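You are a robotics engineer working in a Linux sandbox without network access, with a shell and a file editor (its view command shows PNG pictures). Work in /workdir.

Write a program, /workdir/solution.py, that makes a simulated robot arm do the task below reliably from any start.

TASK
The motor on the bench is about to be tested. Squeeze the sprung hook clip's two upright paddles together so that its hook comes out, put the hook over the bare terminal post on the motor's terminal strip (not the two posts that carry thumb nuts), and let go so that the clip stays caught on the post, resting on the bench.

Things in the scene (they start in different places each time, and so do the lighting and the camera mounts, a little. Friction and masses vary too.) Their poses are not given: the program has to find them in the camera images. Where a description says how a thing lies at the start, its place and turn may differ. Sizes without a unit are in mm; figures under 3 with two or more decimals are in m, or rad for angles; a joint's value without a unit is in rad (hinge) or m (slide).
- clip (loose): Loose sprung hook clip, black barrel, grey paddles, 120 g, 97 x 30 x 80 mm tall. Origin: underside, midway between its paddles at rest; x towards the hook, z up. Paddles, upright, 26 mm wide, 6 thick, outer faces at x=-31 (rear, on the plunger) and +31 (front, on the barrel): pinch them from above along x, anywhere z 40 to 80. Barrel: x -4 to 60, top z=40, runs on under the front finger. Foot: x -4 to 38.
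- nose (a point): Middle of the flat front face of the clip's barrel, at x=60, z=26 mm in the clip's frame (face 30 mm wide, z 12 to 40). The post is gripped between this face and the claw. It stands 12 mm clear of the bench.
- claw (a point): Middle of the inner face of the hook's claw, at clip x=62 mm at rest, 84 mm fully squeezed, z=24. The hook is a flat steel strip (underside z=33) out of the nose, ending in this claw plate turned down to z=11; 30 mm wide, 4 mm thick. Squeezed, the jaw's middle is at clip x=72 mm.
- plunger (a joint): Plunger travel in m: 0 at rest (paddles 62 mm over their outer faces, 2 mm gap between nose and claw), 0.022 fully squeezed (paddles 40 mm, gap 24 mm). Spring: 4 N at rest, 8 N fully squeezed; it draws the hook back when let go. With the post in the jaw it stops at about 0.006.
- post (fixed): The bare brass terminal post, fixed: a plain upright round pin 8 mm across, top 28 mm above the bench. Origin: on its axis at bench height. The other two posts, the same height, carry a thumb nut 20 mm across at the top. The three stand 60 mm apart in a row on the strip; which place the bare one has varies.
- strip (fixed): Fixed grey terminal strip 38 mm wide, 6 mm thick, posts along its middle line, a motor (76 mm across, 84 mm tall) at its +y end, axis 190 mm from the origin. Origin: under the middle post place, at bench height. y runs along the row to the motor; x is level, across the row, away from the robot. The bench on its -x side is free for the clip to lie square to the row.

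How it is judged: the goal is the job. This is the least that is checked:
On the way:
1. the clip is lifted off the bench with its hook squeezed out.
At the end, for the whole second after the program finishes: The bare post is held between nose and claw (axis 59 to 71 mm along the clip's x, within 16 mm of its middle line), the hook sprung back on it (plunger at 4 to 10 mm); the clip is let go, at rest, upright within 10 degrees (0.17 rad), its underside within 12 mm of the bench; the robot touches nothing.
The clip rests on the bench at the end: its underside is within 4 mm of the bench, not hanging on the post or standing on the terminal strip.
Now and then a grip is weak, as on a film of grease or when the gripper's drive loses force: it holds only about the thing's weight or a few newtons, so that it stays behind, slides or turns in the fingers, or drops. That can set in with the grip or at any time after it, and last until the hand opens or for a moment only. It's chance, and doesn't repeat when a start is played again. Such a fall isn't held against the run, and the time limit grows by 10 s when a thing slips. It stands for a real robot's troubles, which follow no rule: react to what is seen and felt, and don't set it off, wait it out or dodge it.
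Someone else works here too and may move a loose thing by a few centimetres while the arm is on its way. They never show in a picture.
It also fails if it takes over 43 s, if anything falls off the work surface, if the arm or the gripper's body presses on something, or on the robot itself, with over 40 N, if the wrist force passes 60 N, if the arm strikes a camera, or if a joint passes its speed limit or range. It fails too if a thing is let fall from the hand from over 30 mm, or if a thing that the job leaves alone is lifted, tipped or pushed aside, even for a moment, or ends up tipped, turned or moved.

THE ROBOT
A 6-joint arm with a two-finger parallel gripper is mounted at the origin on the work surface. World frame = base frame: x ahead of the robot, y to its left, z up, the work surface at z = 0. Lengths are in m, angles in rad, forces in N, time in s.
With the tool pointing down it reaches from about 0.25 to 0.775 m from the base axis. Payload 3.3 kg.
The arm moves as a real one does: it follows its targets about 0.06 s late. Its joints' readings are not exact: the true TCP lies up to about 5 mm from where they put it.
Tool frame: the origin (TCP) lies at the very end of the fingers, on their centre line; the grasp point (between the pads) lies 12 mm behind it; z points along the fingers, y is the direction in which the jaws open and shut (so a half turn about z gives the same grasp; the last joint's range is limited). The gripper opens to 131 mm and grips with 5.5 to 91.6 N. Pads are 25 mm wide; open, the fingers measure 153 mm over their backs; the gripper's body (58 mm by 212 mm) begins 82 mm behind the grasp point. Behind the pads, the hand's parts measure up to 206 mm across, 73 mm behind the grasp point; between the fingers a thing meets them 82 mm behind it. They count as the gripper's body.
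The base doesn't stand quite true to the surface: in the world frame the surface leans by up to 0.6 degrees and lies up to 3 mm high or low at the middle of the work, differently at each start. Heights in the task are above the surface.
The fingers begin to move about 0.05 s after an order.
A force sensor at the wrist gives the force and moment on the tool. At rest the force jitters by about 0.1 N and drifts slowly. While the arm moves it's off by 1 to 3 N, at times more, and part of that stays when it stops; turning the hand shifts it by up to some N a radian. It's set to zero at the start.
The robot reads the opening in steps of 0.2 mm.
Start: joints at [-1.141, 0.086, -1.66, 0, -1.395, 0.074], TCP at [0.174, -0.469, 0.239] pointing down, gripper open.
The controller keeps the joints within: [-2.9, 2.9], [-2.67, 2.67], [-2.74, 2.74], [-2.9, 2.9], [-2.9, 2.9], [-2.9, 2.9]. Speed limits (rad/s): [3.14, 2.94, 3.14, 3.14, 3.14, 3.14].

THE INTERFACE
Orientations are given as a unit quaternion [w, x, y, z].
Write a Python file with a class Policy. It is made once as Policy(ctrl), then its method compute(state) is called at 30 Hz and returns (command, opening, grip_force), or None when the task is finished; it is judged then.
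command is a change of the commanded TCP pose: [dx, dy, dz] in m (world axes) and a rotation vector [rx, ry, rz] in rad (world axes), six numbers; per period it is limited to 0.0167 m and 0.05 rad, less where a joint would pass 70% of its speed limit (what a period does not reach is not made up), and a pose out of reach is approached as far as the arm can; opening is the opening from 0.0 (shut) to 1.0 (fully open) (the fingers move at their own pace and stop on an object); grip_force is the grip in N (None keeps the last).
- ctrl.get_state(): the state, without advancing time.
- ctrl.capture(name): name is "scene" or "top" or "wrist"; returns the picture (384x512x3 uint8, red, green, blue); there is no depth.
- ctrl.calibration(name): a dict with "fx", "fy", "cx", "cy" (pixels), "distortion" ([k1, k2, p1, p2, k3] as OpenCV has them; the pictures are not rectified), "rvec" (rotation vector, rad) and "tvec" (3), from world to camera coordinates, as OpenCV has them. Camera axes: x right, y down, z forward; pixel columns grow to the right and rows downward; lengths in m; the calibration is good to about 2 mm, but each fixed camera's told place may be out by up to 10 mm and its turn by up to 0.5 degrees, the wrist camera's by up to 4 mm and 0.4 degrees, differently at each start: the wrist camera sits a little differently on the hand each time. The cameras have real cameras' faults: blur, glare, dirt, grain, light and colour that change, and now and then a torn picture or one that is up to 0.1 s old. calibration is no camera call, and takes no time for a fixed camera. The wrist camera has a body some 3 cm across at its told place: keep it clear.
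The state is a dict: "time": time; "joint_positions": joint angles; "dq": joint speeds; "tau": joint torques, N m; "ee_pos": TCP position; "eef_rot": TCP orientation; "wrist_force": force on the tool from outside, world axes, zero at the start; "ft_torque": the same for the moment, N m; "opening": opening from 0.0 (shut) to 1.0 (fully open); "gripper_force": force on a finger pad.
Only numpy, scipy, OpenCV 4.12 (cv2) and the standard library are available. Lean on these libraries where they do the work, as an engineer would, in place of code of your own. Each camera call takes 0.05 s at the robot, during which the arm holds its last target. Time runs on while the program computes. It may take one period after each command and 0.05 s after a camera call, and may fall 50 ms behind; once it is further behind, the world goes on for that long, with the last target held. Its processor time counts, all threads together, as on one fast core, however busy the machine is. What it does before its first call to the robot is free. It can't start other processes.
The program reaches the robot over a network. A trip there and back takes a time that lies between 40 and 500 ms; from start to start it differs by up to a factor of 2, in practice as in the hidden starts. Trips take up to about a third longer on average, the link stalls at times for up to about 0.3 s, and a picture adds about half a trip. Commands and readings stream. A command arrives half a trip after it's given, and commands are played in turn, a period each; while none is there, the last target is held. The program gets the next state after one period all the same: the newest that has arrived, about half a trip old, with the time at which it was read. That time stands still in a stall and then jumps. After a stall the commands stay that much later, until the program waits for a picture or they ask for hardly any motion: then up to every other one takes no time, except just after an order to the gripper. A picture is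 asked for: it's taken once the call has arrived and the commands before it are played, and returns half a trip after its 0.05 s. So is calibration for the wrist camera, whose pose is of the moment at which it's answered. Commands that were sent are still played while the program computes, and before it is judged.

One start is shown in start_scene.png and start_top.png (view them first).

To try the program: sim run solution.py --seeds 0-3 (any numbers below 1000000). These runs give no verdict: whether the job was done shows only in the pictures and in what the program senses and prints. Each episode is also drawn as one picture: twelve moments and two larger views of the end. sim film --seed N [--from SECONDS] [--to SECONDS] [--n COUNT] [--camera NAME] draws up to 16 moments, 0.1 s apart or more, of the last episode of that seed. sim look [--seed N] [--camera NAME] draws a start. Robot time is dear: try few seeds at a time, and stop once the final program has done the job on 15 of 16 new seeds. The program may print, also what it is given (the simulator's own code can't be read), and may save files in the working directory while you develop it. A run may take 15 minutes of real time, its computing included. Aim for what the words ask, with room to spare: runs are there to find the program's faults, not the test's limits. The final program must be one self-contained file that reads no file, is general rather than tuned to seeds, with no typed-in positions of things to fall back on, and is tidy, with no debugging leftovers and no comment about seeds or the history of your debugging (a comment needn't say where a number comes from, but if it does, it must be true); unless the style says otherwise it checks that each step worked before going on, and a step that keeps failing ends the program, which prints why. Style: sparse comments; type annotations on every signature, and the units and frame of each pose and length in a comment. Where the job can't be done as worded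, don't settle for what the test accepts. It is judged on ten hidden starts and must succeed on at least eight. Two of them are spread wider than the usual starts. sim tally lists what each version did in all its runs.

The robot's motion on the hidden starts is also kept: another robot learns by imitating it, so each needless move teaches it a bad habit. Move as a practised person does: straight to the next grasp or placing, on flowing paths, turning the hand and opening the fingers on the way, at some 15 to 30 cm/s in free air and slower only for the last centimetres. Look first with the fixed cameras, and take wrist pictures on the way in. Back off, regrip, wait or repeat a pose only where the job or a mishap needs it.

View /workdir/start_scene.png

View /workdir/start_top.png

```bash
cd /workdir; ls -la; sim --help; sim run --help; sim look --help; sim film --help; nproc; python3 -c "import cv2, scipy, numpy; print(cv2.__version__, scipy.__version__, numpy.__version__)"; python3 --version
```

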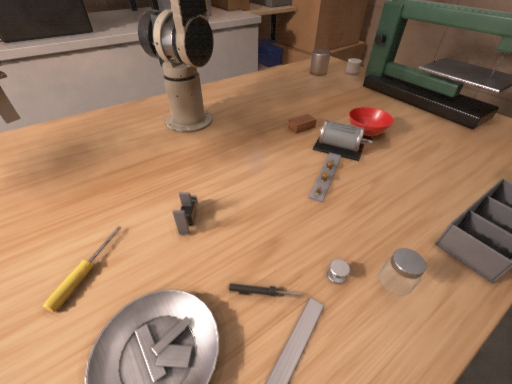

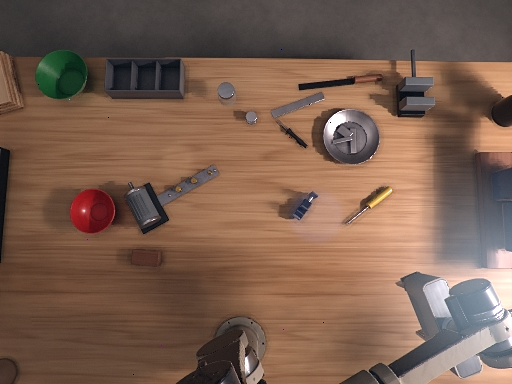

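```text
total 536
drwxr-xr-x  3 agent agent   4096 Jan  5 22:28 .
drwxr-xr-x 23 root  root    4096 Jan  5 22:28 ..
drwxr-xr-x  2 agent agent   4096 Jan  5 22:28 pics
-rw-r--r--  1 agent agent 273695 Jan  1  1970 start_scene.png
-rw-r--r--  1 agent agent 259530 Jan  1  1970 start_top.png
usage: sim [-h] {run,look,film,tally} ...

positional arguments:
  {run,look,film,tally}

options:
  -h, --help            show this help message and exit
usage: sim run [-h] [--seeds SEEDS] [--film] program

positional arguments:
  program

options:
  -h, --help     show this help message and exit
  --seeds SEEDS
  --film
usage: sim look [-h] [--seed SEED] [--camera CAMERA]

options:
  -h, --help       show this help message and exit
  --seed SEED
  --camera CAMERA
usage: sim film [-h] [--seed SEED] [--from START] [--to STOP] [--n N]
                [--camera CAMERA]

options:
  -h, --help       show this help message and exit
  --seed SEED
  --from START
  --to STOP
  --n N
  --camera CAMERA
4
4.12.0 1.16.1 2.3.5
Python 3.13.15
```

```bash
cd /workdir; sim look --seed 1; sim look --seed 1 --camera wrist; sim look --seed 2 --camera top; ls -la pics; sim tally
```

```text
picture: /workdir/pics/look_1.png
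picture: /workdir/pics/look_2.png
picture: /workdir/pics/look_3.png
total 796
drwxr-xr-x 2 agent agent   4096 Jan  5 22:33 .
drwxr-xr-x 3 agent agent   4096 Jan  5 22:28 ..
-rw-r--r-- 1 agent agent 222972 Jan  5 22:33 look_1.png
-rw-r--r-- 1 agent agent 194257 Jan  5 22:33 look_2.png
-rw-r--r-- 1 agent agent 384246 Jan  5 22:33 look_3.png
no runs yet
```

View /workdir/pics/look_1.png

View /workdir/pics/look_2.png

View /workdir/pics/look_3.png

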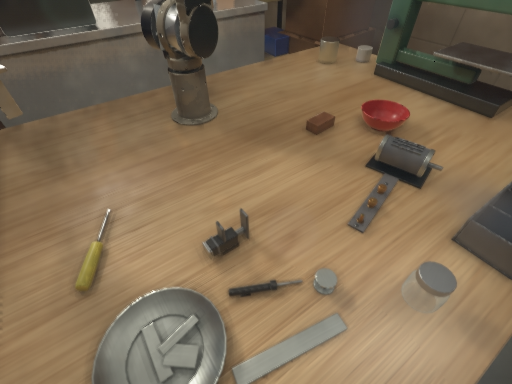

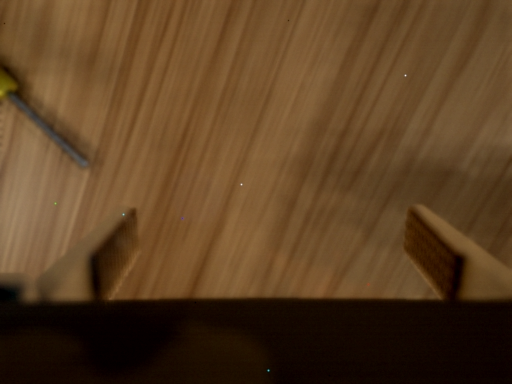

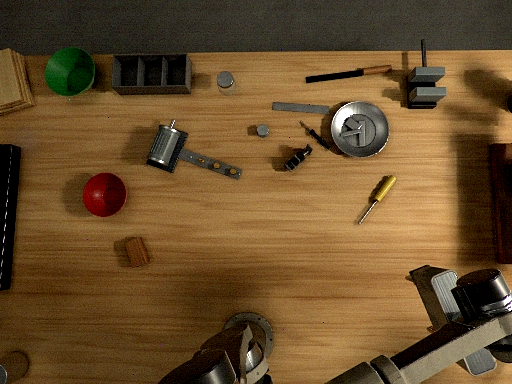

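```bash
mkdir -p /workdir/dev /workdir/data; cd /workdir; cat > dev/grab.py <<'E'
import numpy as np, pickle, time, os, glob
class Policy:
    def __init__(s, ctrl):
        s.c=ctrl
    def compute(s, st):
        d={'state':st}
        for n in ('top','scene','wrist'):
            t=s.c.get_state()['time']
            d[n]=s.c.capture(n); t1=s.c.get_state()['time']; d[n+'_cal']=s.c.calibration(n)
            print(n,t,t1,s.c.get_state()['time'])
        k=len(glob.glob('data/start_*.pkl'))
        pickle.dump(d,open(f'data/start_{time.time():.3f}.pkl','wb'))
        print(os.getcwd(),k)
        if k==0:
            print(st)
            for n in ('top','scene','wrist'): print(d[n+'_cal'])
        return None
E
time sim run dev/grab.py --seeds 0-1; ls data pics
```

```text
seed 0: ran (1.9 s)
  peaks (forces smoothed over 0.04 s; joint_speed as a share of its limit): {'wrist_N': 0.04, 'joint_speed': 0.0}
  printed:
    top 0.0 0.125 0.125
    scene 0.125 0.2667 0.2667
    wrist 0.2667 0.4667 0.55
    /workdir 1
seed 1: ran (1.94 s)
  peaks (forces smoothed over 0.04 s; joint_speed as a share of its limit): {'wrist_N': 0.02, 'joint_speed': 0.0}
  printed:
    top 0.0 0.1333 0.1333
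    scene 0.1333 0.3167 0.3167
    wrist 0.3167 0.5167 0.6
    /workdir 0
    {'time': 0.0, 'joint_positions': array([-1.14100229e+00,  8.64999891e-02, -1.66078709e+00,  1.02660265e-04,
           -1.39519645e+00,  7.40048715e-02]), 'dq': array([-0.00040095,  0.0005559 , -0.00168161,  0.00018177,  0.00283206,
            0.00229038]), 'tau': array([ 1.75205877e-01, -2.22744828e+01,  2.30419621e+01, -9.51119642e-01,
            8.84157291e-04,  8.57437613e-03]), 'ee_pos': array([ 0.17410796, -0.46845598,  0.23807338]), 'eef_rot': array([-2.70041509e-04,  8.21070365e-01, -5.70826817e-01, -3.57837524e-04]), 'wrist_force': array([0., 0., 0.]), 'ft_torque': array([0.00618773, 0.00412492, 0.00233161]), 'gripper_force': 0.0, 'opening': 1.0001677084921483}
    {'fx': 345.69066666666663, 'fy': 345.25333333333333, 'cx': 259.22266666666667, 'cy': 191.72933333333333, 'distortion': array([-0.0562 ,  0.06441,  0.0006 ,  0.00081, -0.02084]), 'rvec': array([ 2.19606161, -2.16154168,  0.13762609]), 'tvec': array([-0.07612214,  0.49289103,  1.13208032])}
    {'fx': 269.36888888888893, 'fy': 269.36888888888893, 'cx': 255.5, 'cy': 191.5, 'distortion': array([ 0.003 , -0.0001,  0.    ,  0.    ,  0.    ]), 'rvec': array([ 2.12117358,  1.10993858, -0.49214266]), 'tvec': array([-0.22737823, -0.29595473,  1.00340694])}
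    {'fx': 393.6, 'fy': 393.6, 'cx': 255.58, 'cy': 167.1, 'distortion': array([ 0.16, -0.22,  0.  ,  0.  ,  0.  ]), 'rvec': array([-0.54256237,  3.02046637,  0.40191154]), 'tvec': array([0.01022456, 0.44746995, 0.55785493])}
2 run
data:
start_1799188513.357.pkl
start_1799188513.921.pkl

pics:
look_1.png
look_2.png
look_3.png

real	0m2.238s
user	0m0.022s
sys	0m0.004s
```

```bash
cd /workdir; rm data/*; cat > dev/grab.py <<'E'
import numpy as np, pickle
class Policy:
    def __init__(s, ctrl):
        s.c=ctrl
    def compute(s, st):
        d={'state':st}
        for n in ('top','scene','wrist'):
            d[n]=s.c.capture(n); d[n+'_cal']=s.c.calibration(n)
        pickle.dump(d,open('data/tmp.pkl','wb'))
        print(s.c.get_state()['time'])
        return None
E
for i in $(seq 0 19); do sim run dev/grab.py --seeds $i | grep -A1 printed | tail -1; mv data/tmp.pkl data/start_$i.pkl; done
cat > dev/mont.py <<'E'
import pickle, numpy as np, cv2
from scipy.spatial.transform import Rotation as R
D=[pickle.load(open(f'data/start_{i}.pkl','rb')) for i in range(20)]
for n in ('top','scene'):
    ims=[d[n][:,:,::-1] for d in D]
    cv2.imwrite(f'pics/m_{n}.png',np.vstack([np.hstack(ims[r*4:r*4+4]) for r in range(5)]))
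np.set_printoptions(precision=4,suppress=True)
for d in D[:8]:
    for n in ('top','scene','wrist'):
        c=d[n+'_cal'];Rm=R.from_rotvec(c['rvec']).as_matrix();p=-Rm.T@c['tvec']
        if n=='wrist':
            s=d['state'];Rt=R.from_quat(s['eef_rot'],scalar_first=True).as_matrix()
            print(n,Rt.T@(p-s['ee_pos']),(Rt.T@Rm.T).ravel(),c['fx'],c['cx'],c['cy'])
        else: print(n,p,Rm[2],c['fx'])
print(Rt)
E
python3 dev/mont.py
```

View /workdir/pics/m_top.png

View /workdir/pics/m_scene.png

```text
    0.55
    0.6
    0.65
    0.575
    0.5417
    0.7417
    0.525
    0.5083
    0.75
    0.725
    0.8083
    0.5833
    0.6333
    0.675
    0.6917
    0.5417
    0.7167
    0.5333
    0.6917
    0.6667
top [ 0.3702 -0.0725  1.2014] [ 0.1075  0.0071 -0.9942] 345.69066666666663
scene [ 0.9087 -0.3535  0.4882] [-0.6307  0.4199 -0.6526] 269.36888888888893
wrist [ 0.0778 -0.01   -0.1834] [-0.0003 -0.9654 -0.2606  1.     -0.0003 -0.0001  0.     -0.2606  0.9654] 393.6 255.58 167.1
top [ 0.3741 -0.043   1.1784] [ 0.1035 -0.0218 -0.9944] 345.69066666666663
scene [ 0.8985 -0.3286  0.4805] [-0.6004  0.3959 -0.6948] 269.36888888888893
wrist [ 0.0778 -0.01   -0.1834] [-0.0003 -0.9654 -0.2606  1.     -0.0003 -0.0001  0.     -0.2606  0.9654] 393.6 255.58 167.1
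top [ 0.3636 -0.0824  1.1822] [ 0.1085  0.0387 -0.9933] 345.69066666666663
scene [ 0.879  -0.3246  0.4761] [-0.61    0.4386 -0.66  ] 269.36888888888893
wrist [ 0.0778 -0.01   -0.1834] [-0.0003 -0.9654 -0.2606  1.     -0.0003 -0.0001  0.     -0.2606  0.9654] 393.6 255.58 167.1
top [ 0.3821 -0.081   1.2118] [ 0.0773  0.0067 -0.997 ] 345.69066666666663
scene [ 0.8934 -0.322   0.4797] [-0.6294  0.4006 -0.6659] 269.36888888888893
wrist [ 0.0778 -0.01   -0.1834] [-0.0003 -0.9654 -0.2606  1.     -0.0003 -0.0001  0.     -0.2606  0.9654] 393.6 255.58 167.1
top [ 0.389  -0.0713  1.2031] [ 0.1009 -0.0012 -0.9949] 345.69066666666663
scene [ 0.924  -0.3303  0.4774] [-0.689   0.3951 -0.6076] 269.36888888888893
wrist [ 0.0778 -0.01   -0.1834] [-0.0003 -0.9654 -0.2606  1.     -0.0003 -0.0001  0.     -0.2606  0.9654] 393.6 255.58 167.1
top [ 0.3705 -0.0763  1.2074] [ 0.0987  0.0018 -0.9951] 345.69066666666663
scene [ 0.9228 -0.3312  0.4789] [-0.6483  0.4042 -0.6452] 269.36888888888893
wrist [ 0.0778 -0.01   -0.1834] [-0.0003 -0.9654 -0.2606  1.     -0.0003 -0.0001  0.     -0.2606  0.9654] 393.6 255.58 167.1
top [ 0.3687 -0.0621  1.1813] [ 0.1204 -0.011  -0.9927] 345.69066666666663
scene [ 0.9151 -0.3203  0.4906] [-0.6473  0.3824 -0.6593] 269.36888888888893
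wrist [ 0.0778 -0.01   -0.1834] [-0.0003 -0.9654 -0.2606  1.     -0.0003 -0.0001  0.     -0.2606  0.9654] 393.6 255.58 167.1
top [ 0.3427 -0.0762  1.1876] [ 0.1323  0.025  -0.9909] 345.69066666666663
scene [ 0.8805 -0.3447  0.4609] [-0.6089  0.4369 -0.662 ] 269.36888888888893
wrist [ 0.0778 -0.01   -0.1834] [-0.0003 -0.9654 -0.2606  1.     -0.0003 -0.0001  0.     -0.2606  0.9654] 393.6 255.58 167.1
[[ 0.3483 -0.9374 -0.0003]
 [-0.9374 -0.3483  0.0009]
 [-0.0009 -0.     -1.    ]]
```

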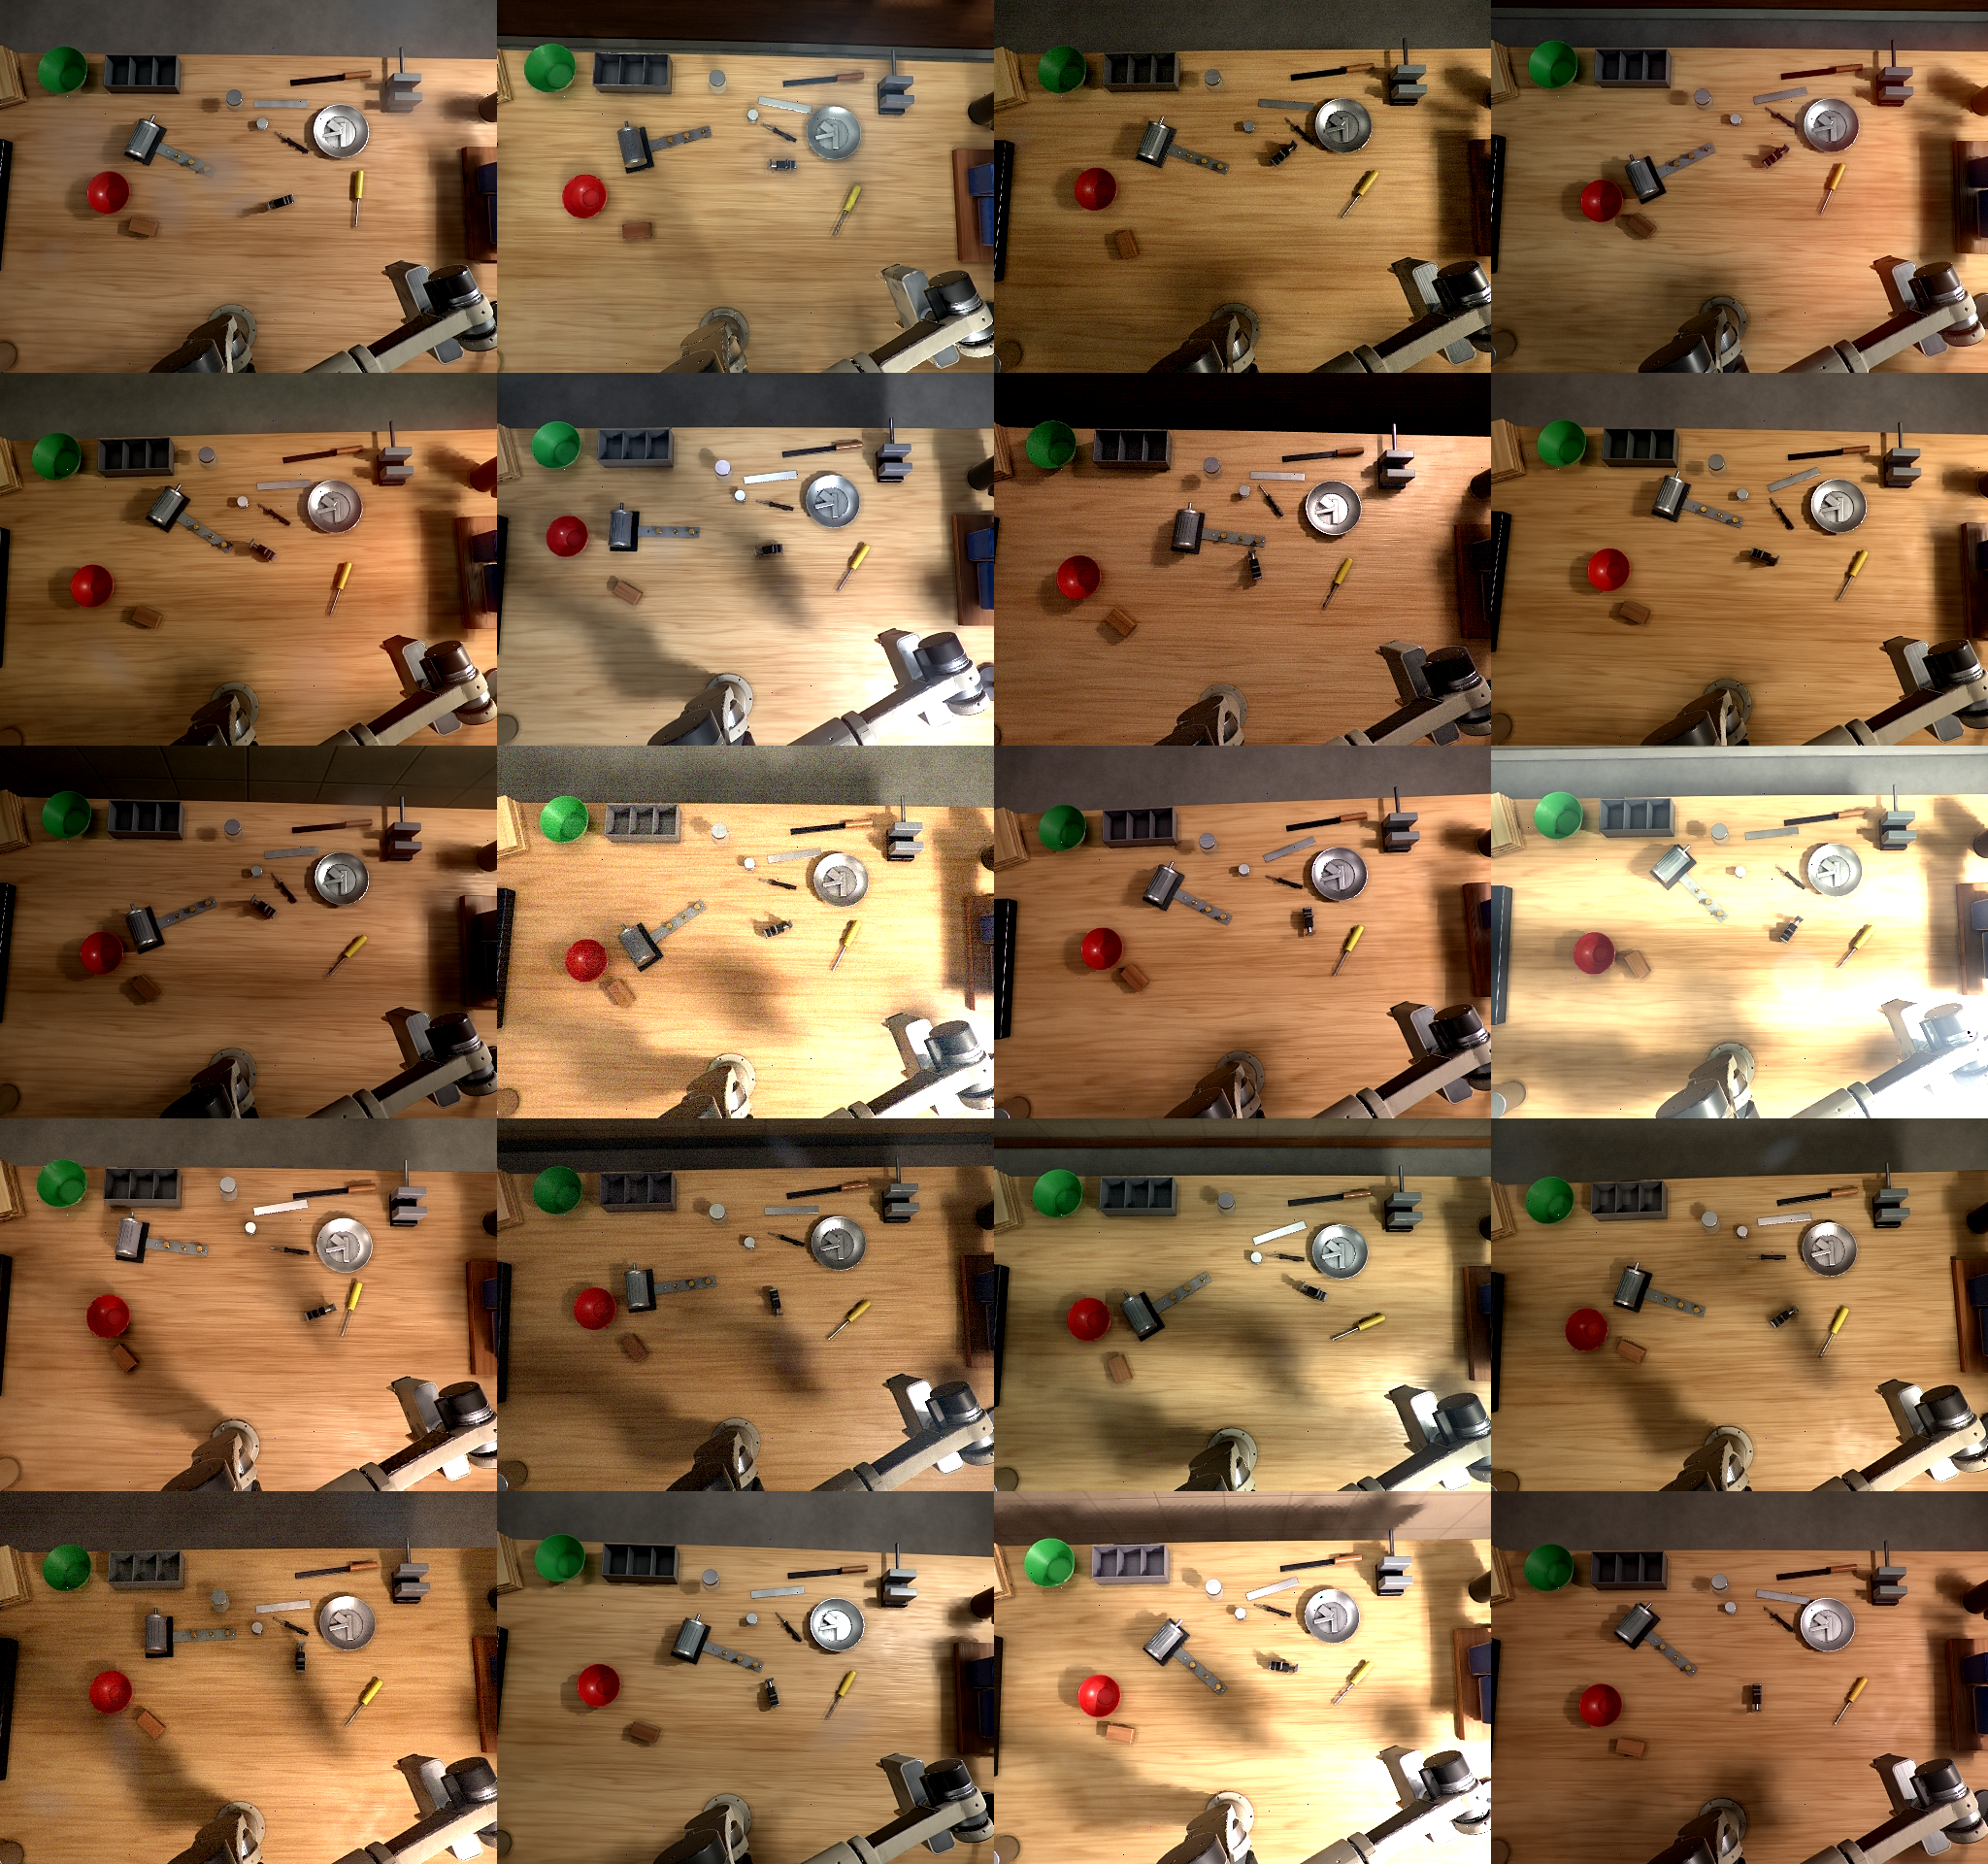

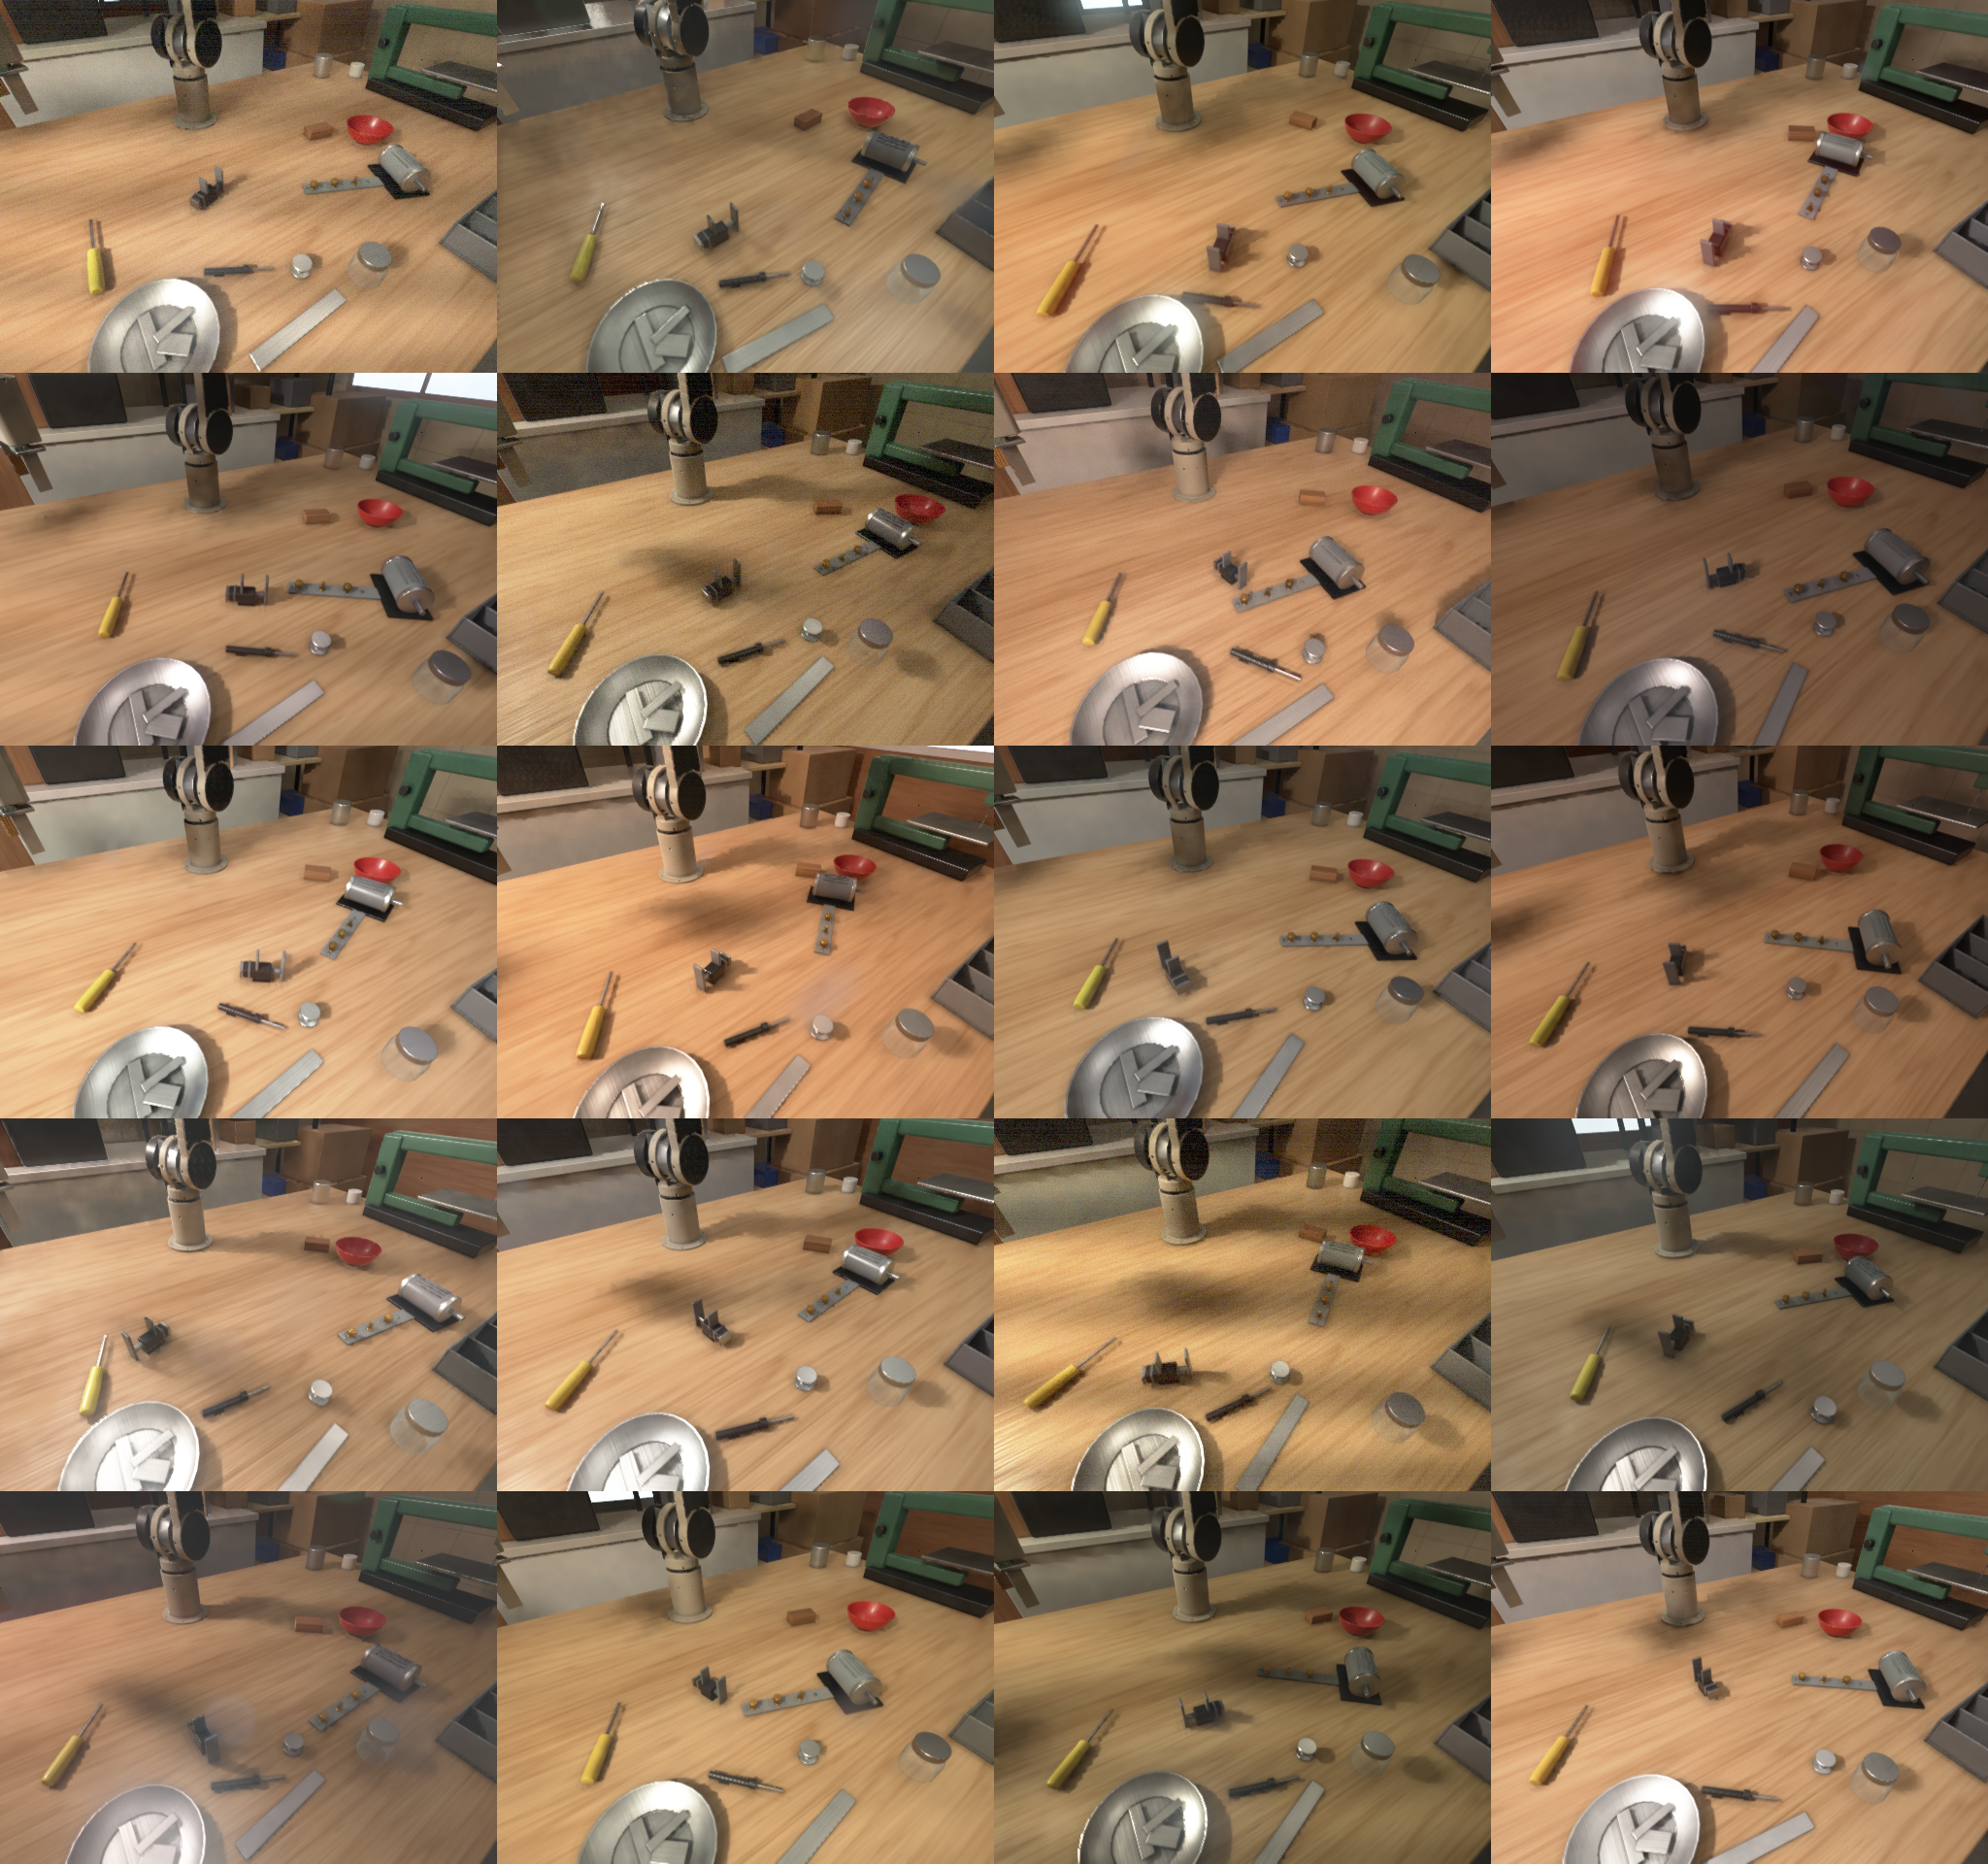

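```bash
cd /workdir; cat > dev/zoom.py <<'E'
import pickle, numpy as np, cv2
k=2048/1988
L=lambda i:pickle.load(open(f'data/start_{i}.pkl','rb'))
def crop(i,n,x,y,w=40,z=6):
    x=int(x*k)%512;y=int(y*k)%384
    return cv2.resize(cv2.getRectSubPix(L(i)[n][:,:,::-1].copy(),(2*w,2*w),(x,y)),(480,480),interpolation=cv2.INTER_CUBIC)
r1=[crop(4,'scene',247,592),crop(8,'scene',262,968),crop(12,'scene',147,1337),crop(13,'scene',712,1325)]
r2=[crop(4,'top',260,550,25),crop(8,'top',262,907,25),crop(12,'top',319,1311,25),crop(11,'top',1792,930,25)]
r3=[crop(4,'scene',360,592,80),crop(12,'scene',400,1310,80),crop(12,'top',160,1240,60),crop(11,'top',1690,880,60)]
cv2.imwrite('pics/z.png',np.vstack([np.hstack(r) for r in (r1,r2,r3)]))
E
python3 dev/zoom.py
```

View /workdir/pics/z.png

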